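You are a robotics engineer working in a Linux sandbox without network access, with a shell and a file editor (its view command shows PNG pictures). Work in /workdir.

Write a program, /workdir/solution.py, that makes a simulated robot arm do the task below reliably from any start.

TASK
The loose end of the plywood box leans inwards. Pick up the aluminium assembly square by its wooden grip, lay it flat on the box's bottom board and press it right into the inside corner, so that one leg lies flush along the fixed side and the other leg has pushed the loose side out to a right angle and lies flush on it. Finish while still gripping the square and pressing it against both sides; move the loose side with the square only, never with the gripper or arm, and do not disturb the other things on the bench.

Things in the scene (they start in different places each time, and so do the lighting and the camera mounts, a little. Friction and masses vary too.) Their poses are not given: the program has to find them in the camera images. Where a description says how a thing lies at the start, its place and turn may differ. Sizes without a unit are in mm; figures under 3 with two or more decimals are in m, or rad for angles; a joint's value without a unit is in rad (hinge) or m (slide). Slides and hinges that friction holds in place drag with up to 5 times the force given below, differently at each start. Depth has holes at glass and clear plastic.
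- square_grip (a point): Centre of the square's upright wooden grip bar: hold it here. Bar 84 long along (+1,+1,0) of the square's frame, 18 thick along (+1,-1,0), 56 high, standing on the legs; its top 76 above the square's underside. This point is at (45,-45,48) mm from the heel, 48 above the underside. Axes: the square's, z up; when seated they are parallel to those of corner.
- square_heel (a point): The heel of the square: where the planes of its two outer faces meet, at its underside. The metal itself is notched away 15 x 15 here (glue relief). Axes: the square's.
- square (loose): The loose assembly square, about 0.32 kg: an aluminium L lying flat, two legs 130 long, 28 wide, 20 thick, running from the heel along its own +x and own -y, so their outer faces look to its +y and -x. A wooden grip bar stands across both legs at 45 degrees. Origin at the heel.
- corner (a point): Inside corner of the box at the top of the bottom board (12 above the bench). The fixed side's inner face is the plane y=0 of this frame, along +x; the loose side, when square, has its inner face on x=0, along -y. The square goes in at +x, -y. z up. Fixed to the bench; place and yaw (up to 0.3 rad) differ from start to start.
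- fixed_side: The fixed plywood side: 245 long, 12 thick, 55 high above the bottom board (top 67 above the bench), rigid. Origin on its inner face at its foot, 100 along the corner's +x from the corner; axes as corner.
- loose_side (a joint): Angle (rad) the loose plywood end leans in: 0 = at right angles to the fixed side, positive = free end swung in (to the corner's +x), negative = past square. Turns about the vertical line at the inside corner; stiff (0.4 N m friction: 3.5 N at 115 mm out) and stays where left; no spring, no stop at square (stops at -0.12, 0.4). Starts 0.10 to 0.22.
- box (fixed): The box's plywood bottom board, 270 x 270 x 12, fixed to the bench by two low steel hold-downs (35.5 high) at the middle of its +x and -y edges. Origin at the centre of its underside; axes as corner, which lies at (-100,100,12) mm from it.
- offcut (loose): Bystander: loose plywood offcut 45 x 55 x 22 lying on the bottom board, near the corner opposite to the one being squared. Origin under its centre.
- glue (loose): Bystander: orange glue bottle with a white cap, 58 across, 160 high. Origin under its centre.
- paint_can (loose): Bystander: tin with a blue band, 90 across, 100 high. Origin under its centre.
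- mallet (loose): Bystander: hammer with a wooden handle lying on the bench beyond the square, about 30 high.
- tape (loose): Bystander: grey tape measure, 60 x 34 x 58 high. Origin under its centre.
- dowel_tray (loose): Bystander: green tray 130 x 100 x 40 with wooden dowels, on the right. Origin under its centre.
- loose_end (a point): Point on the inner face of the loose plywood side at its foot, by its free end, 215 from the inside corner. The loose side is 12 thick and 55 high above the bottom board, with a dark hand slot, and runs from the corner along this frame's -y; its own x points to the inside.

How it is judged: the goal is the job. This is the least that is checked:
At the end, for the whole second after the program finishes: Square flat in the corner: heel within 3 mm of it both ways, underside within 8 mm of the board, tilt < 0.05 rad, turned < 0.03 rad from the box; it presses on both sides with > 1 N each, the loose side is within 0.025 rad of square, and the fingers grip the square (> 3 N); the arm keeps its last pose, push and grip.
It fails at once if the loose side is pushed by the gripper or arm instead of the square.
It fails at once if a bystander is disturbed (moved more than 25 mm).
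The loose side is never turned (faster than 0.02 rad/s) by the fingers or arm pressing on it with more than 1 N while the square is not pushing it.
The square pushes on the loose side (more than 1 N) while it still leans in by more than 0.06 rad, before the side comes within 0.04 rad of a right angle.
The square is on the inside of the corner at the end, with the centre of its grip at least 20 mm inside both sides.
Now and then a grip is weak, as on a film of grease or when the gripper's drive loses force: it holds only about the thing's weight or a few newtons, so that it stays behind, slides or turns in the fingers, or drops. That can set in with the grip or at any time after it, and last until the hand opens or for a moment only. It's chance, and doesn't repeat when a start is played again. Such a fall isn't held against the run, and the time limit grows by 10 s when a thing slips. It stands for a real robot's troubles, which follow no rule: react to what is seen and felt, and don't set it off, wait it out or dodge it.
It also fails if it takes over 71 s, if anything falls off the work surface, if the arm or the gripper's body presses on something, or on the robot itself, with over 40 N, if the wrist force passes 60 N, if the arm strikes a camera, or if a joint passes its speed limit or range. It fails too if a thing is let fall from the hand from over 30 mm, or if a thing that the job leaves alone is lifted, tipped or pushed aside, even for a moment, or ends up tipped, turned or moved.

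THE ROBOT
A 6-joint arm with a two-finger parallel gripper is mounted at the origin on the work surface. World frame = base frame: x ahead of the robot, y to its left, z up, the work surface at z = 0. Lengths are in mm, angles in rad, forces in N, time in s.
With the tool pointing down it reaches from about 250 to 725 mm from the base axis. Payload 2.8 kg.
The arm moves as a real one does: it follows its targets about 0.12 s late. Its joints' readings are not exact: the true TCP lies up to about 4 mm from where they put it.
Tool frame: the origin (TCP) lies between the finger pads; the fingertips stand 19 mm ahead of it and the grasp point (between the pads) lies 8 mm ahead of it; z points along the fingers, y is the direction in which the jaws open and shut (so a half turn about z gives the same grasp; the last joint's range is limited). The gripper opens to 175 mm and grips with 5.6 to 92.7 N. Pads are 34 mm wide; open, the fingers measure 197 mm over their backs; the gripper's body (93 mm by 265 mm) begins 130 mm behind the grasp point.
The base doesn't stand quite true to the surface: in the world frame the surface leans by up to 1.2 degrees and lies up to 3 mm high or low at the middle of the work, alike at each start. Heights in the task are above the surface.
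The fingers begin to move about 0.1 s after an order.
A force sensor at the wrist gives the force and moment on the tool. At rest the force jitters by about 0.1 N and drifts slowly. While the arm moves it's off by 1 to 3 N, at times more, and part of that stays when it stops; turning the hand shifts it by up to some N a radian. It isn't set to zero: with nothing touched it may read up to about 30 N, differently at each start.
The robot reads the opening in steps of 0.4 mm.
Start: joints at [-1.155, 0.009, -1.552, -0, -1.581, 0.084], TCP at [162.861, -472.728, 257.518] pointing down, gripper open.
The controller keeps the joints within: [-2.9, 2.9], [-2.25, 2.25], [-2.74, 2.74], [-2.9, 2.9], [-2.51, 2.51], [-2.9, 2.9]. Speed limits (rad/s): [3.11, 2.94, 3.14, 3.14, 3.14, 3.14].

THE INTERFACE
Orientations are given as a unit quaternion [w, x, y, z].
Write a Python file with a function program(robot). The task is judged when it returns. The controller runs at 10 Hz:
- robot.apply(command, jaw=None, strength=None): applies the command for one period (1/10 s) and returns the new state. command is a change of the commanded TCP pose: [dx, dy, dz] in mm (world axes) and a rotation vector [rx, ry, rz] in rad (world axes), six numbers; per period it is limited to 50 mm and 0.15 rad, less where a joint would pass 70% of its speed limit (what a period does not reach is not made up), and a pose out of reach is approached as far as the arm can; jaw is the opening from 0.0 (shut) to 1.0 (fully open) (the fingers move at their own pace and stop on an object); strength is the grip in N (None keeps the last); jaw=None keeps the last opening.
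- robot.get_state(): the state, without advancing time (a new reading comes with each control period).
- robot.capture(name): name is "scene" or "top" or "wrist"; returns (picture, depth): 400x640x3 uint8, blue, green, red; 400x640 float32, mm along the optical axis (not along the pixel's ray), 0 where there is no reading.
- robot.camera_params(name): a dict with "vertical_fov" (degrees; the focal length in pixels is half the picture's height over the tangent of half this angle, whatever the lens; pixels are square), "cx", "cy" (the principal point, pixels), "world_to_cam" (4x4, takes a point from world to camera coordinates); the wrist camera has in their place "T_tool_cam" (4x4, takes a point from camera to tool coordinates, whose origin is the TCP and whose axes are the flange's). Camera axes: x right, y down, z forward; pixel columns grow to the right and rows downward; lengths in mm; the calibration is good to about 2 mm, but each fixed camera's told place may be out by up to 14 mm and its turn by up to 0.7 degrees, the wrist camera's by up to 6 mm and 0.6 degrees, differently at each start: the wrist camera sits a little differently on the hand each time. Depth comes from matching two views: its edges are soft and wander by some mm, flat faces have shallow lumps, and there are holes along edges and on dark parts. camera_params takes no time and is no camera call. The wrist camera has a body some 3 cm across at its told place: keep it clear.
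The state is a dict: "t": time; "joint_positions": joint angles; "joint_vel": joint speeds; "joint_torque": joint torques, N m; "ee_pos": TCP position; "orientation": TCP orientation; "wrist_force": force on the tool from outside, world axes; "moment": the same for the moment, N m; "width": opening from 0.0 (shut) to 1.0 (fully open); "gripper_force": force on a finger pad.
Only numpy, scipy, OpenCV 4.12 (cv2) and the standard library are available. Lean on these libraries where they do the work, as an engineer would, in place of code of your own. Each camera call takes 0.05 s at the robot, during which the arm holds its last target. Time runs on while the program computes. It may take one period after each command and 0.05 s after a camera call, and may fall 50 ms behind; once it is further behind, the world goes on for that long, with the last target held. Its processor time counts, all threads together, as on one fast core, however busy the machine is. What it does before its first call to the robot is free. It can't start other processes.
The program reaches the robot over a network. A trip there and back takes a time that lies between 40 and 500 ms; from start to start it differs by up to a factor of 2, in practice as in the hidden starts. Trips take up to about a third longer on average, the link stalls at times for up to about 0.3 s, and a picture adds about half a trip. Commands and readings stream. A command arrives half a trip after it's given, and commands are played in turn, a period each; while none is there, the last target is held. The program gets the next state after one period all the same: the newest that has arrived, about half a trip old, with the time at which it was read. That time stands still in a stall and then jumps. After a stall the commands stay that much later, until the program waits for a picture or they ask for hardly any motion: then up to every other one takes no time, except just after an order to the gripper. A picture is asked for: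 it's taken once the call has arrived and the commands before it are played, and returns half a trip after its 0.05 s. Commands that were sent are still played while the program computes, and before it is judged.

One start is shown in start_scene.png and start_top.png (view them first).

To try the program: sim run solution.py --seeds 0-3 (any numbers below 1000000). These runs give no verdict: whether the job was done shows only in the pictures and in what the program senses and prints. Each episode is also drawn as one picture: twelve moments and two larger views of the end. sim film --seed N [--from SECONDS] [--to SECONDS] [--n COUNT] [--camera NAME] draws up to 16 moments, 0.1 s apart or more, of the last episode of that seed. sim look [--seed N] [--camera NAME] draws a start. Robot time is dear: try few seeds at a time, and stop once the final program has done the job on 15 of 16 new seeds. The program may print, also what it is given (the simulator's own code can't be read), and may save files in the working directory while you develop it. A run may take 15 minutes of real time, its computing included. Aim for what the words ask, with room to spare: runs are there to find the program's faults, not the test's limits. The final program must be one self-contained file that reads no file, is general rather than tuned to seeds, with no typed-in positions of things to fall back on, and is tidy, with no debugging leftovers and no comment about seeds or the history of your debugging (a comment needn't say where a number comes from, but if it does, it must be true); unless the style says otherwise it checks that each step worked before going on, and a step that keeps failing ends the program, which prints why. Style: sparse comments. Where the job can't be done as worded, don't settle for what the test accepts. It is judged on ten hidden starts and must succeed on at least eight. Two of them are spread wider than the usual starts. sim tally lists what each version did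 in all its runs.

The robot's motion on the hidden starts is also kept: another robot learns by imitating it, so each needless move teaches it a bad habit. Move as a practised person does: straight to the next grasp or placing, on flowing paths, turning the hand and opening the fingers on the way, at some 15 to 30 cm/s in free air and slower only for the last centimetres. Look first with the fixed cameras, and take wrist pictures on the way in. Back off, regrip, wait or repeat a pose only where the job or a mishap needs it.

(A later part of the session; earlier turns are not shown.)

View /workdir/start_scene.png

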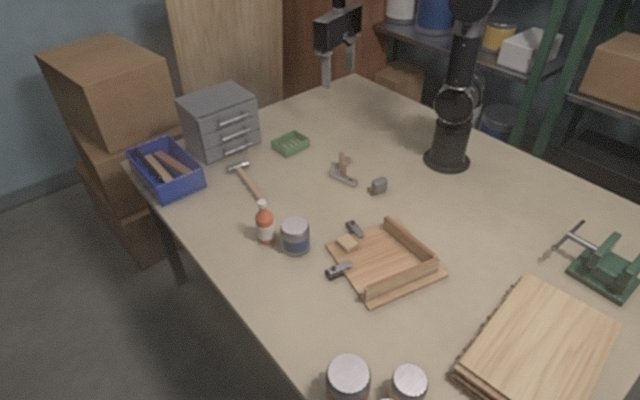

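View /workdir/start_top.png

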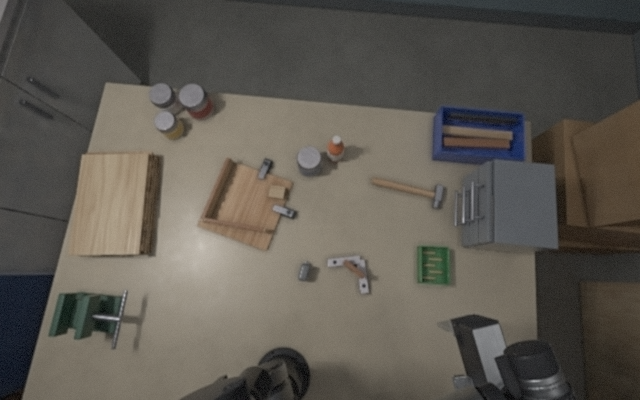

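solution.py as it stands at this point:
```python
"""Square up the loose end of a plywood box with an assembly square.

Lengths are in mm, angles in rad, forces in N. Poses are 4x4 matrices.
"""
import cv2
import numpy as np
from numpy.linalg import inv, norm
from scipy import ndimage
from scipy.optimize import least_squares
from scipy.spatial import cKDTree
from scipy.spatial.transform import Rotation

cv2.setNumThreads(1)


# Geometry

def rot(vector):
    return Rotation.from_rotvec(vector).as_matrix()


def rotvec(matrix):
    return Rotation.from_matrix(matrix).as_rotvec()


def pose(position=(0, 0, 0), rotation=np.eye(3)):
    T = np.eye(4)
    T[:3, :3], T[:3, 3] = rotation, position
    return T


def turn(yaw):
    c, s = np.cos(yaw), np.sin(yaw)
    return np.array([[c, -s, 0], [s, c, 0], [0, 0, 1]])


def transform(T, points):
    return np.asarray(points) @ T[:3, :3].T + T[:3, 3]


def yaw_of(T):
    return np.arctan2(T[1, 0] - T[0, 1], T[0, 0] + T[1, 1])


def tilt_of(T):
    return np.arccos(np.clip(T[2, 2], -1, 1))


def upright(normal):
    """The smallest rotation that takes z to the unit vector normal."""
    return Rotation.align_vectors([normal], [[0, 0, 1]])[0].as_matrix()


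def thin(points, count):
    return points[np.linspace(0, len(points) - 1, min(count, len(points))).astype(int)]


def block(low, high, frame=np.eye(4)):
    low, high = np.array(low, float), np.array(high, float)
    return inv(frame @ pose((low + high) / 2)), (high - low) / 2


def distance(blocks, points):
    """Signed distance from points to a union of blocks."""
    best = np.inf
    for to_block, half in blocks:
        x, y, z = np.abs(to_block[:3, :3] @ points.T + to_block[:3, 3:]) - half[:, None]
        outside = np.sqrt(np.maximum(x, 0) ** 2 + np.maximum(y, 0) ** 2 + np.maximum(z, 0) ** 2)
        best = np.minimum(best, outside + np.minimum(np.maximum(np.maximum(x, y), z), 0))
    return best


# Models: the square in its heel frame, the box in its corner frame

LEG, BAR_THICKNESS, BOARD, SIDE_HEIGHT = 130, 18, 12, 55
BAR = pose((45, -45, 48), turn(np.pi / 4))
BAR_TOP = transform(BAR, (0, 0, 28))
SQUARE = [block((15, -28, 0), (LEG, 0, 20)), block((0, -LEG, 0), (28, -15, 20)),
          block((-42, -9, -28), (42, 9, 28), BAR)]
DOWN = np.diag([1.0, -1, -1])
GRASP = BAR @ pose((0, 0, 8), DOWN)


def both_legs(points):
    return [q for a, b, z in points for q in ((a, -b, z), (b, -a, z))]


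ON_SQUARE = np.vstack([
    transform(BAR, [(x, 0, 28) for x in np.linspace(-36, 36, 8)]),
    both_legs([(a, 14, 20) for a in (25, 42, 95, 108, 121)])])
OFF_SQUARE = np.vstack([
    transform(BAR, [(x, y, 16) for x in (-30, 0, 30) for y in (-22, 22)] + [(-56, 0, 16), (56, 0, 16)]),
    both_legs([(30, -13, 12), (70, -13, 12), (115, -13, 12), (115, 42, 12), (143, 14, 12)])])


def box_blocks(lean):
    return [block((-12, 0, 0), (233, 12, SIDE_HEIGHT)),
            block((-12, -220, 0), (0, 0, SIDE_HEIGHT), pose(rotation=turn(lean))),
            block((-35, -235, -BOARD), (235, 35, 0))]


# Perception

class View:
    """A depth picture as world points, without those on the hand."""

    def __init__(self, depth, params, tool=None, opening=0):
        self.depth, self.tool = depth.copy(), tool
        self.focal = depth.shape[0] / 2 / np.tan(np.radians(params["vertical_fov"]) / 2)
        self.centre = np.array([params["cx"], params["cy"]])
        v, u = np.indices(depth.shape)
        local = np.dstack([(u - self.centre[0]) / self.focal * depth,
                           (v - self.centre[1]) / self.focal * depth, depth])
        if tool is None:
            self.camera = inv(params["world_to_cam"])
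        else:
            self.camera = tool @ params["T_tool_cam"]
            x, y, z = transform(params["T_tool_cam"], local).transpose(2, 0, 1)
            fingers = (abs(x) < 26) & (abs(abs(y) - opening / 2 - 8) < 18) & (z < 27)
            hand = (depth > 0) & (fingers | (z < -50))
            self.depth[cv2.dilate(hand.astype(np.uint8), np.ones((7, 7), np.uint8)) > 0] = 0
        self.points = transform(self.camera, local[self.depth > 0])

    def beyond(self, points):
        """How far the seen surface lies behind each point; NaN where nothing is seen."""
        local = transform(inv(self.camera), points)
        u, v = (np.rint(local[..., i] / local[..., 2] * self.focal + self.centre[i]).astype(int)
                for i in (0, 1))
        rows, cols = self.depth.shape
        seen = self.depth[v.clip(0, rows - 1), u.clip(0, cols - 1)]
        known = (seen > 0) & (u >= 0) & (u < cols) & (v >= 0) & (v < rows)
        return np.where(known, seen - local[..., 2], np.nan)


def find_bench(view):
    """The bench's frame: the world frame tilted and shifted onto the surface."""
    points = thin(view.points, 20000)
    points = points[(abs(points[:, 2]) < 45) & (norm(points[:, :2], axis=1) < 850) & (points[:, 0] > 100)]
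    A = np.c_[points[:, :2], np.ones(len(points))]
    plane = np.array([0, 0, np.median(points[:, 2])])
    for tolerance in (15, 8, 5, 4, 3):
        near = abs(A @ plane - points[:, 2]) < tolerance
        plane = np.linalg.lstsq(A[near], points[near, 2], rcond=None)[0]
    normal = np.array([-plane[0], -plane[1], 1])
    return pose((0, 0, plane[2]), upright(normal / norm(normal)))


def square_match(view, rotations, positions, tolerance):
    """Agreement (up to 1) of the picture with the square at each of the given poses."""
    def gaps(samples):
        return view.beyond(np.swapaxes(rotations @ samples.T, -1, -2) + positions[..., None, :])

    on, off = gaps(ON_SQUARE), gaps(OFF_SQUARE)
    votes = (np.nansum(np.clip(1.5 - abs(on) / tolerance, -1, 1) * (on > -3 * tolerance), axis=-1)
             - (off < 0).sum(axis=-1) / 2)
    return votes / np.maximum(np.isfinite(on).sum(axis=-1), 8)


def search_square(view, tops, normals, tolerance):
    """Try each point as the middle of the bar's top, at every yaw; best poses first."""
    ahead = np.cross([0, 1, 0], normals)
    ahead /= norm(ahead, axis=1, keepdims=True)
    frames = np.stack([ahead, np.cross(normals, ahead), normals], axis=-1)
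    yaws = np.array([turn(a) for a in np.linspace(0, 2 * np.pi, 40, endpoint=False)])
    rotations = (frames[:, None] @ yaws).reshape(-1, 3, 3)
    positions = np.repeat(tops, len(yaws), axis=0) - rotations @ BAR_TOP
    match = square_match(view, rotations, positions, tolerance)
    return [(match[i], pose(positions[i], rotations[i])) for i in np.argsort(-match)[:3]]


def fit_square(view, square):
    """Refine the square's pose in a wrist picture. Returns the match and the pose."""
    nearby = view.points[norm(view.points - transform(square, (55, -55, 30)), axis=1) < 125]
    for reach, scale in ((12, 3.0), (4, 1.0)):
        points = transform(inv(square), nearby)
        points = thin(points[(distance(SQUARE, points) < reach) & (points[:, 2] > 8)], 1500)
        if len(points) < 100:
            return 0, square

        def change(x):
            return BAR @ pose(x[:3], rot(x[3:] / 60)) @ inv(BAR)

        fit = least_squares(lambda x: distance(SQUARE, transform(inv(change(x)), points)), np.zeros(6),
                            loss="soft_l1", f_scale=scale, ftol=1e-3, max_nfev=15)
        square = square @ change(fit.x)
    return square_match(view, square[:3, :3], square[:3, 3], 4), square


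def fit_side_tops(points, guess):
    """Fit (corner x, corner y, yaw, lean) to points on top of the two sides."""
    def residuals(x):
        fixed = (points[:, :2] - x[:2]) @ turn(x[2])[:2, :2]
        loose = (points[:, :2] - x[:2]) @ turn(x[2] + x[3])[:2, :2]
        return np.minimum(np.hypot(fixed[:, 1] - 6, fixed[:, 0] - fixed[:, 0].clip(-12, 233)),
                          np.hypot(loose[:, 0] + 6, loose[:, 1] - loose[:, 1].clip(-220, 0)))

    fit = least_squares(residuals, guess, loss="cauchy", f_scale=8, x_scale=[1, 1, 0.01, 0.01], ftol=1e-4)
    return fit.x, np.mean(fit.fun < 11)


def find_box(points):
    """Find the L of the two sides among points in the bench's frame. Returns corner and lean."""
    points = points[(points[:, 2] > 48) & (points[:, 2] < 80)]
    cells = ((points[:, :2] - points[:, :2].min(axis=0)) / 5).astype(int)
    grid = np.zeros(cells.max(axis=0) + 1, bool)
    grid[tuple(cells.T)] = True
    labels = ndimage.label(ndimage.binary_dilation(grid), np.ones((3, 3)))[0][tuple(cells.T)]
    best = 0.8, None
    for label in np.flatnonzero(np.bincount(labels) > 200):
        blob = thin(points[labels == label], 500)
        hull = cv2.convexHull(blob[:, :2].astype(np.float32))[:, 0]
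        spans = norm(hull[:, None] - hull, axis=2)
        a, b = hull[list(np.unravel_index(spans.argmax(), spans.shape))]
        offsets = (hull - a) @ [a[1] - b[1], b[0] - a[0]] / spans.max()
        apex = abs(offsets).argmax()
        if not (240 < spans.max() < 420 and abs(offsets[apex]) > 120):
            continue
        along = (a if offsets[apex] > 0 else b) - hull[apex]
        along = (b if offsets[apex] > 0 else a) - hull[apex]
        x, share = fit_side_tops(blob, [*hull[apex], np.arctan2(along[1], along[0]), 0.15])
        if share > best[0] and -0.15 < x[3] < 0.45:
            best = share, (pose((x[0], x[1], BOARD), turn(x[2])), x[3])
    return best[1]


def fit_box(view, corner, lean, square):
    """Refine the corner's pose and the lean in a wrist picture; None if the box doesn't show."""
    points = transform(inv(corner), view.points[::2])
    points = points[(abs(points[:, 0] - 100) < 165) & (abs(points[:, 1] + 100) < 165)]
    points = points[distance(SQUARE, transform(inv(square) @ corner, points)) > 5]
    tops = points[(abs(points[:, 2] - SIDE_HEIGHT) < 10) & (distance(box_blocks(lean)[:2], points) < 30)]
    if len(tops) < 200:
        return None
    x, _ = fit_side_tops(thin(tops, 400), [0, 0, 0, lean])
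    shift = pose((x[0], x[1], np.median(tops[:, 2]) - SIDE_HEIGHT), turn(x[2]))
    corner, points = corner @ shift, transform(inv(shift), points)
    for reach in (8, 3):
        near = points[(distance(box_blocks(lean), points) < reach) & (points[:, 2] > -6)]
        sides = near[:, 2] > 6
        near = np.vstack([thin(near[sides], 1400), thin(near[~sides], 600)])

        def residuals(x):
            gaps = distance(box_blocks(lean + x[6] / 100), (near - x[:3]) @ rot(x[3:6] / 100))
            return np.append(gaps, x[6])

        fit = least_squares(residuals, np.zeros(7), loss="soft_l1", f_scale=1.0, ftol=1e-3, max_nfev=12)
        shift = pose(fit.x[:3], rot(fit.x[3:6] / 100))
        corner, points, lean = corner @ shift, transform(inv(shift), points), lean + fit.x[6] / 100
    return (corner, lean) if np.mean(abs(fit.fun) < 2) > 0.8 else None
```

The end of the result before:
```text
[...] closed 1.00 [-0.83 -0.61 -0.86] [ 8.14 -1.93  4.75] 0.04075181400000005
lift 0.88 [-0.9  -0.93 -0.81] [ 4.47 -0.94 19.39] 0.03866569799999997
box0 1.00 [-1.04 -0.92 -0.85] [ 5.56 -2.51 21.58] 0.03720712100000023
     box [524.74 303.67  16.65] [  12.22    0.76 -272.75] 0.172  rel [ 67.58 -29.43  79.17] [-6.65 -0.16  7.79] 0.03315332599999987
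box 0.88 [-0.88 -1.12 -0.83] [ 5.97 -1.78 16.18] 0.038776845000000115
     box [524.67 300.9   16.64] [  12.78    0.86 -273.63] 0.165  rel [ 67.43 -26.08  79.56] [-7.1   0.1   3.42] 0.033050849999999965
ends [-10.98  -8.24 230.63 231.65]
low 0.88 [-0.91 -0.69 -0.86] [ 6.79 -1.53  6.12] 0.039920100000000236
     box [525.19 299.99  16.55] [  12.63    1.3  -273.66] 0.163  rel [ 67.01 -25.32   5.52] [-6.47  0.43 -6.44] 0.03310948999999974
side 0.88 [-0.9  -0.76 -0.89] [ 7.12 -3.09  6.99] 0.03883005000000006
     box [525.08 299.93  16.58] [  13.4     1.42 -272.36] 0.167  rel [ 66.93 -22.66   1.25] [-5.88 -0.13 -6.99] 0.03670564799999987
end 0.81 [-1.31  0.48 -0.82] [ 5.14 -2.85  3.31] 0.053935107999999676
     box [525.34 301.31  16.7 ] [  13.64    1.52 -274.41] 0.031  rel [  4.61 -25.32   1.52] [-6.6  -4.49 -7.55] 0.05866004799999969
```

```bash
cd /workdir; python3 - <<'E'
s=open('solution.py').read()
s=s.replace("        along = (a if offsets[apex] > 0 else b) - hull[apex]\n","")
old=s[s.index("def fit_square"):s.index("def fit_side_tops")]
new='''def fit_square(view, square, box=None):
    """Refine the square's pose in a wrist picture. Returns the match and the pose."""
    nearby = view.points[norm(view.points - transform(square, (55, -55, 30)), axis=1) < 125]
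    if box is not None:
        nearby = nearby[distance(box_blocks(box[1]), transform(inv(box[0]), nearby)) > 4]
    for reach, scale in ((12, 3.0), (4, 1.0)):
        points = transform(inv(square), nearby)
        points = thin(points[(distance(SQUARE, points) < reach) & (points[:, 2] > 8)], 1500)
        if len(points) < 100:
            return 0, square

        def change(x):
            return BAR @ pose(x[:3], rot(x[3:] / 60)) @ inv(BAR)

        fit = least_squares(lambda x: distance(SQUARE, transform(inv(change(x)), points)), np.zeros(6),
                            loss="soft_l1", f_scale=scale, ftol=1e-3, max_nfev=15)
        square = square @ change(fit.x)
    return square_match(view, square[:3, :3], square[:3, 3], 4), square


def find_square(view, around, radius):
    """The square's pose, flat or leaning, with its bar near the given place; None if not seen."""
    points = view.points[::2]
    points = points[(norm(points[:, :2] - around[:2], axis=1) < radius) & (abs(points[:, 2] - 100) < 55)]
    if len(points) < 50:
        return None
    tops = thin(points, 10 * radius)
    patches = points[cKDTree(points).query(tops, 40)[1]]
    patches = patches - patches.mean(axis=1, keepdims=True)
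    normals = np.linalg.eigh(patches.transpose(0, 2, 1) @ patches)[1][..., 0]
    normals *= np.sign(normals[:, 2:])
    level = normals[:, 2] > 0.6
    if not level.any():
        return None
    for guess in search_square(view, tops[level], normals[level], 6, 6):
        match, square = fit_square(view, guess)
        if match > GOOD_MATCH:
            return square
    return None


'''
s=s.replace(old,new)
s=s.replace("def search_square(view, tops, normals, tolerance):","def search_square(view, tops, normals, tolerance, count):")
s=s.replace("return [(match[i], pose(positions[i], rotations[i])) for i in np.argsort(-match)[:3]]","return [pose(positions[i], rotations[i]) for i in np.argsort(-match)[:count] if match[i] > 0.45]")
s=s.replace("# Perception\n","# Perception\n\nGOOD_MATCH = 0.65\n\n")
s+='''

# Motion. A target is (x, y, z, tilt about x, tilt about y, yaw) of the downward-pointing tool.

PERIOD, FAST, TURN_RATE = 0.1, 270, 1.35
FULL_OPENING, WRIST_LIMIT, WRIST_OFFSET = 175, 2.87, 42


class Failure(Exception):
    """The job can't go on."""


class Mishap(Exception):
    """A step went wrong and can be tried again."""


class Dropped(Mishap):
    pass


class Slipped(Mishap):
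    pass


def target_pose(target):
    return pose(target[:3], rot([target[3], target[4], 0]) @ turn(target[5]) @ DOWN)


def target_for(tool, near_yaw):
    """The target for a tool pose, with a yaw the last joint can reach, if possible near near_yaw."""
    tilt = upright(-tool[:3, 2])
    x, y = tool[:2, 3]
    middle = np.arctan2(y, x) + np.arcsin(WRIST_OFFSET / np.hypot(x, y))
    yaws = yaw_of(tilt.T @ tool[:3, :3] @ DOWN) + 2 * np.pi * np.arange(-1, 2)
    allowed = yaws.clip(middle - WRIST_LIMIT, middle + WRIST_LIMIT)
    yaw = allowed[np.argmin(20 * abs(allowed - yaws) + abs(allowed - near_yaw))]
    return np.array([*tool[:3, 3], *rotvec(tilt)[:2], yaw])


def smooth_path(start, legs):
    """One target per period along legs of (target, speed), with eased ends and rounded corners."""
    targets, times = [start], [0]
    for target, speed in legs:
        change = target - targets[-1]
        times.append(times[-1] + max(norm(change[:3]) / speed, norm(change[3:]) / TURN_RATE, 0.01))
        targets.append(target)
    ticks = np.arange(-1, np.ceil(times[-1] / PERIOD) + 3) * PERIOD
    path = np.column_stack([np.interp(ticks, times, column) for column in np.transpose(targets)])
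    return ndimage.convolve1d(path, np.array([1, 3, 4, 3, 1]) / 12, axis=0, mode="nearest")


class Arm:
    def __init__(self, robot):
        self.robot = robot
        self.state = robot.get_state()
        self.target = target_for(self.tool, yaw_of(self.tool[:3, :3] @ DOWN))
        self.jaw, self.strength, self.holding = FULL_OPENING, None, False

    @property
    def tool(self):
        return pose(self.state["ee_pos"], Rotation.from_quat(np.roll(self.state["orientation"], -1)).as_matrix())

    @property
    def opening(self):
        return self.state["width"] * FULL_OPENING

    @property
    def force(self):
        return np.array(self.state["wrist_force"])

    @property
    def grip_is_firm(self):
        return self.state["gripper_force"] > 15 and abs(self.opening - BAR_THICKNESS) < 2.5

    def aim(self, tool):
        return target_for(tool, self.target[5])

    def step(self, target):
        spin = rotvec(target_pose(target)[:3, :3] @ target_pose(self.target)[:3, :3].T)
        self.state = self.robot.apply([*(target[:3] - self.target[:3]), *spin],
                                      jaw=self.jaw / FULL_OPENING, strength=self.strength)
        self.target = np.array(target)
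        if self.holding and self.opening < BAR_THICKNESS - 5:
            raise Dropped("the square has left the fingers")

    def wait(self, periods, until=lambda: False):
        for _ in range(periods):
            self.step(self.target)
            if until():
                return True
        return False

    def follow(self, path, limit=22):
        """Returns the wrist forces felt on the way."""
        forces = [self.force]
        for target in path:
            self.step(target)
            forces.append(self.force)
            if norm(self.force - forces[0]) > limit:
                self.step(self.aim(self.tool) + [0, 0, 2, 0, 0, 0])
                raise Mishap("the hand has run into something")
        return forces

    def move(self, *legs, limit=22):
        return self.follow(smooth_path(self.target, legs), limit)

    def look(self, settle=2):
        self.wait(settle)
        depth = self.robot.capture("wrist")[1]
        self.state = self.robot.get_state()
        return View(depth, self.robot.camera_params("wrist"), self.tool, self.opening)

    def resync(self):
        """At rest in free air: take up whatever part of the commands the controller left out."""
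        actual = self.aim(self.tool)
        if norm(actual[:3] - self.target[:3]) > 2.5 or norm(actual[3:] - self.target[3:]) > 0.008:
            self.target = actual


# The job

CARRY_GRIP, PRESS_GRIP = 35, 90
HOVER, CARRY_HEIGHT = 85, 106
SIDE_STIFFNESS, PAD_GIVE = 3.2, 0.04  # N/mm of the arm, mm/N of the pads
ATTEMPTS, LATEST_START = 6, 66


class Job:
    def __init__(self, robot):
        self.survey(robot)
        self.arm = Arm(robot)
        self.grasp = GRASP  # the tool's pose in the square's frame, as the wrist camera sees it
        self.registered = False
        self.astride = False  # the open fingers stand either side of the bar
        self.search_radius = 55
        self.drag = 0

    def survey(self, robot):
        """Find the box, the square and whatever stands tall, in the top camera."""
        for _ in range(3):
            view = View(robot.capture("top")[1], robot.camera_params("top"))
            bench = find_bench(view)
            points = transform(inv(bench), view.points)
            points = points[(norm(points[:, :2], axis=1) < 900) & (points[:, 0] > 150)]
            box = find_box(points)
            tops = points[(abs(points[:, 2] - 73) < 11) & (norm(points[:, :2], axis=1) < 780)]
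            tops = transform(bench, thin(tops, 1200) * [1, 1, 0] + [0, 0, BAR_TOP[2]])
            squares = search_square(view, tops, np.tile(bench[:3, 2], (len(tops), 1)), 8, 1)
            if box is not None and squares:
                self.corner, self.lean = box
                square = inv(bench) @ squares[0]
                self.square = pose((*square[:2, 3], 0), turn(yaw_of(square)))
                self.tall = points[(abs(points[:, 2] - 170) < 80) & (points[:, 0] > 300)]
                return
        raise Failure("the top camera doesn't show the box and the square")

    def in_box(self, square):
        return inv(self.corner) @ square

    def held_square(self):
        return self.arm.tool @ inv(self.grasp)

    def place(self, x, y, z):
        """The target that holds the square parallel to the box with its heel at (x, y, z)."""
        return self.arm.aim(self.corner @ pose((x, y, z)) @ self.grasp)

    def entry_x(self):
        return LEG * np.tan(max(self.lean, 0)) + 9

    def locate_square(self):
        """Hover over where the square should be and find it with the wrist camera."""
        arm = self.arm
        bar = (self.square @ BAR)[:3, 3]
        for height, opening in ((bar[2] + 8 + HOVER, 80), (270, 130)):
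            hover = arm.aim(pose((*bar[:2], height), turn(yaw_of(self.square @ BAR)) @ DOWN))
            legs = [(hover, FAST)]
            if arm.target[2] < height - 20:
                arm.move((np.array([*arm.target[:2], height, *arm.target[3:]]), FAST), limit=45)
            arm.jaw = opening
            arm.move(*legs)
            view = arm.look()
            arm.resync()
            square = find_square(view, bar, self.search_radius)
            if square is not None:
                break
            self.search_radius = 300
        else:
            raise Failure("the square isn't to be seen with its grip upwards")
        if not self.registered:
            shift = ((square @ BAR)[:3, 3] - bar) * [1, 1, 0]
            self.corner, self.tall = pose(shift) @ self.corner, self.tall + shift
            self.registered = True
        self.square = square

    def pick(self):
        arm = self.arm
        if self.astride:
            self.astride = False
            match, self.square = fit_square(arm.look(0), self.square, (self.corner, self.lean))
            if match < GOOD_MATCH:
                raise Mishap("the square isn't where it was put down")
            arm.move((arm.aim(self.square @ self.grasp), 60))
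        else:
            self.locate_square()
            grip = self.square @ self.grasp
            goal, above = arm.aim(grip), arm.aim(grip @ pose((0, 0, -62)))
            arm.jaw = 50
            arm.move((above, 120), (goal + 0.2 * (above - goal), 170), (goal, 70))
        arm.jaw, arm.strength = 0, CARRY_GRIP
        if not arm.wait(16, lambda: arm.grip_is_firm):
            if arm.opening < BAR_THICKNESS - 5:
                raise Dropped("the fingers have missed the grip")
            raise Slipped("the fingers don't close firmly on the grip")
        arm.holding = True

    def carry(self):
        """Take the square to above the corner by the lowest, straightest way that is clear."""
        arm = self.arm
        x, y, z = self.in_box(self.held_square())[:3, 3]
        relative = rotvec(self.in_box(self.held_square())[:3, :3])
        if -6 < x < 70 and -45 < y < 6 and z < 15 and norm(relative) < 0.08:
            arm.move((self.place(max(x, 0) + 6, min(y, 0) - 6, 8), 60))
            return
        goal = self.place(self.entry_x() + 12, -20, CARRY_HEIGHT - BOARD)
        outline = transform(inv(self.grasp), both_legs([(a, b, 0) for a in range(10, 131, 20) for b in (0, 28)]))
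        obstacles = cKDTree(self.tall)
        for rise, bow in ((0, 0), (0, 40), (0, 80), (0, 120), (45, 0), (45, 60), (100, 0)):
            lifted = arm.target.copy()
            lifted[2] = max(goal[2] + rise, lifted[2])
            middle = (2 * lifted + goal) / 3
            middle[:3] = *(middle[:2] * (1 - bow / norm(middle[:2]))), lifted[2]
            path = smooth_path(arm.target, [(lifted, 200), (middle, FAST), (goal, FAST)])
            gaps = np.array([obstacles.query(transform(target_pose(target), outline), distance_upper_bound=50)[0].min()
                             for target in path])
            if gaps.min() >= min(35, gaps[:5].min() - 3):
                break
        arm.follow(path)

    def measure(self):
        """Find the held square and the box in one wrist picture. Returns whether the square has slipped."""
        arm = self.arm
        view = arm.look()
        arm.resync()
        expected = self.held_square()
        low = self.in_box(expected)[2, 3] < SIDE_HEIGHT
        match, square = fit_square(view, expected, (self.corner, self.lean) if low else None)
        if match < GOOD_MATCH:
            square = self.find_hanging(view, expected)
        box = fit_box(view, self.corner, self.lean, square)
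        if box is None:
            raise Mishap("the wrist camera doesn't show the box")
        self.corner, self.lean = box
        change = inv(view.tool @ inv(GRASP) @ BAR) @ square @ BAR
        tilt = rotvec(change[:3, :3]) * [1, 1, 0]  # the jaws fix the yaw better than the picture does
        self.grasp = BAR @ inv(pose(change[:3, 3], rot(tilt))) @ inv(BAR) @ GRASP
        return norm(tilt) > 0.06 or change[2, 3] < -8 or abs(change[0, 3]) > 15

    def find_hanging(self, view, expected):
        """Look for a square that has slid down or swung between the pads."""
        guesses = np.array([expected @ BAR @ pose((x, 0, z), rot([0, pitch, 0])) @ inv(BAR)
                            for x in range(-20, 21, 10) for z in range(-40, 11, 4)
                            for pitch in np.linspace(-0.7, 0.7, 29)])
        best = square_match(view, guesses[:, :3, :3], guesses[:, :3, 3], 6).argmax()
        match, square = fit_square(view, guesses[best])
        if match < GOOD_MATCH:
            raise Mishap("the square doesn't show in the fingers")
        return square

    def put_down(self):
        """Lay a badly held square on the board, clear of the sides."""
        arm = self.arm
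        x, free = self.entry_x() + 10, arm.force
        arm.move((self.place(x, -16, 25), 100), (self.place(x, -16, 3), 40))
        for _ in range(10):
            arm.step(arm.target - [0, 0, 0.5, 0, 0, 0])
            if arm.force[2] - free[2] > 2:
                break

    def lower(self):
        """Bring the square down next to both sides. Returns the wrist force free of contact."""
        arm = self.arm
        free = arm.force
        x, y, z = self.in_box(self.held_square())[:3, 3]
        entry, legs = self.entry_x(), []
        if z > SIDE_HEIGHT:
            if x < entry + 2 or y > -6:
                legs.append((self.place(max(x, entry + 6), min(y, -10), z - 10), 60))
            legs.append((self.place(entry + 2, -6, 14), 160))
        else:
            entry = min(entry, x)
        legs += [(self.place(entry, -2.5, 3), 45), (self.place(entry - 2, 0, -0.6), 18)]
        arm.follow(smooth_path(arm.target, legs)[:-1], limit=28)
        return free

    def press(self, free):
        """Slide along the board and the fixed side until the loose side stops giving way."""
        arm = self.arm
        arm.strength = PRESS_GRIP
        axes = self.corner[:3, :3]
        level = arm.target[3:5].copy()
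        track, steady, weak, last_time = [], 0, 0, None
        for _ in range(110):
            fresh, last_time = arm.state["t"] != last_time, arm.state["t"]
            fx, fy, fz = (arm.force - free) @ axes * [1, -1, 1]
            x, y, z = self.in_box(self.held_square())[:3, 3] + PAD_GIVE * np.array([fx, -fy, 0])
            self.lean = min(self.lean, max(x, 0) / LEG)
            weak = 0 if arm.grip_is_firm else weak + fresh
            if weak > 3 or x < -4 or abs(y) > 5 or abs(z) > 5:
                raise Slipped("the square gives in the fingers")
            if fresh:
                track.append((x, fx))
            sliding = [f for place, f in track if place > x + 1.5][-3:]
            self.drag = np.median(sliding) if sliding else self.drag
            push = np.clip(self.drag + 7, 12, 30)
            lean_on = min(push, 20) if x < 2 else 5 + 0.4 * max(self.drag, 4)
            seated = x < 2.5 and y > -2.5 and fx > push - 2 and abs(fy - lean_on) < 3 and fz > -2
            steady = (steady + fresh) if seated and not weak else 0
            if steady >= 3:
                return
            change = np.zeros(6)
            to_go = self.in_box(target_pose(arm.target) @ inv(self.grasp))[0, 3] + self.drag / SIDE_STIFFNESS
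            advance = min(2.2, 0.4 * to_go) if to_go > 0 and fx < 28 else -1
            feel = fresh * np.clip([0.07 * (push - fx), 0.05 * (lean_on - fy), 0.025 * (3 - fz)], -0.6, 0.6)
            change[:3] = axes @ [-max(advance, feel[0]), feel[1], -feel[2]]
            change[3:5] = fresh * 0.15 * (level - arm.aim(arm.tool)[3:5])
            arm.step(arm.target + change)
        raise Slipped("the square doesn't settle in the corner")

    def check(self, free):
        arm = self.arm
        view = arm.look(0)
        match, square = fit_square(view, self.held_square(), (self.corner, self.lean))
        corner, _ = fit_box(view, self.corner, 0, square) or (self.corner, 0)
        seat = inv(corner) @ square
        arm.wait(1)
        fx, fy, _ = (arm.force - free) @ self.corner[:3, :3] * [1, -1, 1]
        report = (f"heel at {seat[:3, 3].round(1)} mm, tilt {tilt_of(seat):.3f}, turn {yaw_of(seat):.3f}, "
                  f"pressing with {fx:.0f} and {fy:.0f} N")
        if (match < GOOD_MATCH or abs(seat[:3, 3]).max() > 3 or tilt_of(seat) > 0.04 or abs(yaw_of(seat)) > 0.03
                or min(fx, fy) < 6 or not arm.grip_is_firm):
            raise Slipped("the square isn't seated: " + report)
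        print("Seated:", report)

    def let_go(self):
        """Take the load off the square where it lies and open the fingers a little, to grip afresh."""
        arm = self.arm
        arm.holding = False
        self.square = self.held_square()
        arm.move((arm.aim(arm.tool), 30), limit=45)
        arm.jaw = 32
        arm.wait(15, lambda: arm.opening > 30)
        self.astride = True

    def run(self):
        arm = self.arm
        for _ in range(ATTEMPTS):
            try:
                if not arm.holding:
                    self.pick()
                self.carry()
                if self.measure() or not arm.grip_is_firm:
                    self.put_down()
                    raise Slipped("the square has slipped in the fingers")
                free = self.lower()
                self.press(free)
                self.check(free)
                return
            except Mishap as mishap:
                print(f"At {arm.state['t']:.1f} s: {mishap}")
                if arm.state["t"] > LATEST_START:
                    break
                if isinstance(mishap, Dropped):
                    arm.holding = False
                    square = self.held_square()
                    self.square = pose((*square[:2, 3], BOARD), turn(yaw_of(square)))
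                    self.search_radius = 220
                elif isinstance(mishap, Slipped):
                    self.let_go()
        raise Failure("the square couldn't be seated in the attempts and time there are")


def program(robot):
    try:
        Job(robot).run()
    except (Failure, Mishap) as reason:
        print("Stopped:", reason)
'''
open('solution.py','w').write(s)
E
cat > harness.py <<'E'

import pickle
class Spy:
    def __init__(s,r): s.r=r; s.log=[]; s.pics=[]; s.phase=''
    def apply(s,c,jaw=None,strength=None):
        st=s.r.apply(c,jaw=jaw,strength=strength); s.log.append((s.phase,np.array(c),jaw,strength,st)); return st
    def get_state(s): return s.r.get_state()
    def camera_params(s,n): return s.r.camera_params(n)
    def capture(s,n):
        o=s.r.capture(n); s.pics.append((s.phase,n,o,s.r.camera_params(n),s.r.get_state())); return o
def program(robot):
    np.set_printoptions(precision=2,suppress=True,linewidth=200)
    spy=Spy(robot); marks=[]
    def wrap(n):
        f=getattr(Job,n)
        def g(self,*a):
            spy.phase=n; marks.append('%s@%.1f'%(n,robot.get_state()['t'])); return f(self,*a)
        setattr(Job,n,g)
    for n in 'pick carry measure put_down lower press check let_go'.split(): wrap(n)
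    job=Job(spy); key=int(abs(robot.camera_params('top')['world_to_cam'][0][3])*1000)%100000
    print('key',key,'square',job.square[:2,3],'%.2f'%yaw_of(job.square),'corner',job.corner[:2,3],'%.2f lean %.2f'%(yaw_of(job.corner),job.lean))
    ok=False
    try: job.run(); ok=True
    except (Failure,Mishap) as e: print('STOP',e)
    arm=job.arm; print(' '.join(marks),'end %.1f'%arm.state['t'],'drag %.1f'%job.drag)
    extra=dict(corner=job.corner,grasp=job.grasp)
    if ok and POST:
        spy.phase='post'; f=arm.force; arm.wait(10); f1=arm.force; g=arm.state['gripper_force']; m1=arm.state['moment']
        job.let_go(); arm.move((arm.target+[0,0,70,0,0,0],200)); arm.wait(2)
        print('hold: change',f1-f,'grip %.0f'%g,'F vs free',(f1-arm.force+[0,0,3.1])@job.corner[:3,:3],'Mz %.2f'%(m1-arm.state['moment'])[2])
        arm.jaw=175; arm.move((arm.aim(job.corner@pose((40,-40,135),turn(-np.pi/4)@DOWN)),270))
        v=arm.look(3); m,S=fit_square(v,job.corner,(job.corner,0)); c,l=fit_box(v,job.corner,0,S); m,S=fit_square(v,c,(c,l)); r=inv(c)@S
        print('POST lean %.4f heel'%l,r[:3,3],'turn %.4f tilt %.3f match %.2f'%(yaw_of(r),tilt_of(r),m))
    pickle.dump((spy.log,spy.pics,extra),open('d/r_%d.pkl'%key,'wb'))
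POST=True
E
cat solution.py harness.py > dev.py; sim run dev.py --seeds 0-2
```

```text
seed 0: ran (19.58 s, 0.47 s of it while the program computed)
  peaks (forces smoothed over 0.04 s; joint_speed as a share of its limit): {'wrist_N': 24.41, 'joint_speed': 0.43}
  printed:
    key 83061 square [550.01 -59.45] -0.47 corner [536.89 298.49] -0.29 lean 0.15
    Seated: heel at [-0.1 -0.6 -0.2] mm, tilt 0.010, turn 0.007, pressing with 19 and 15 N
    pick@0.5 carry@5.2 measure@7.4 lower@8.1 press@9.5 check@12.1 end 12.6 drag 9.1
    hold: change [0.03 0.1  0.06] grip 90 F vs free [ 19.42 -15.19   2.51] Mz -0.36
    POST lean -0.0016 heel [-0.61 -0.01 -0.16] turn -0.0001 tilt 0.000 match 0.72
seed 1: ran (20.37 s, 0.43 s of it while the program computed)
  peaks (forces smoothed over 0.04 s; joint_speed as a share of its limit): {'wrist_N': 18.75, 'joint_speed': 0.43}
  printed:
    key 54512 square [ 616.73 -108.18] -1.73 corner [504.54 342.28] 0.27 lean 0.16
    Seated: heel at [-0.2 -0.9 -0.4] mm, tilt 0.007, turn 0.010, pressing with 13 and 13 N
    pick@0.5 carry@5.4 measure@8.1 lower@8.8 press@10.2 check@12.9 end 13.4 drag 6.2
    hold: change [ 0.05  0.02 -0.05] grip 90 F vs free [ 13.18 -13.46  -0.45] Mz -0.58
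    POST lean 0.0003 heel [-0.11 -0.8  -0.45] turn 0.0049 tilt 0.003 match 0.67
seed 2: ran (23.26 s, 0.79 s of it while the program computed)
  peaks (forces smoothed over 0.04 s; joint_speed as a share of its limit): {'wrist_N': 25.68, 'joint_speed': 0.43}
  printed:
    key 34705 square [ 458.43 -125.92] 0.79 corner [557.15 335.74] -0.25 lean 0.13
    At 5.9 s: the square has left the fingers
    Seated: heel at [-0.1 -0.1 -0.4] mm, tilt 0.008, turn -0.004, pressing with 18 and 17 N
    pick@0.5 carry@5.2 pick@5.9 carry@8.8 measure@11.2 lower@11.8 press@13.2 check@16.0 end 16.4 drag 9.9
    hold: change [-0.16  0.06 -0.03] grip 90 F vs free [ 18.59 -16.78   1.95] Mz 0.35
    POST lean -0.0007 heel [-0.18  0.13 -0.34] turn 0.0023 tilt 0.002 match 0.82
seed 0 drawn, picture: /workdir/pics/film_11_0.png
seed 1 drawn, picture: /workdir/pics/film_11_1.png
seed 2 drawn, picture: /workdir/pics/film_11_2.png
3 run
```

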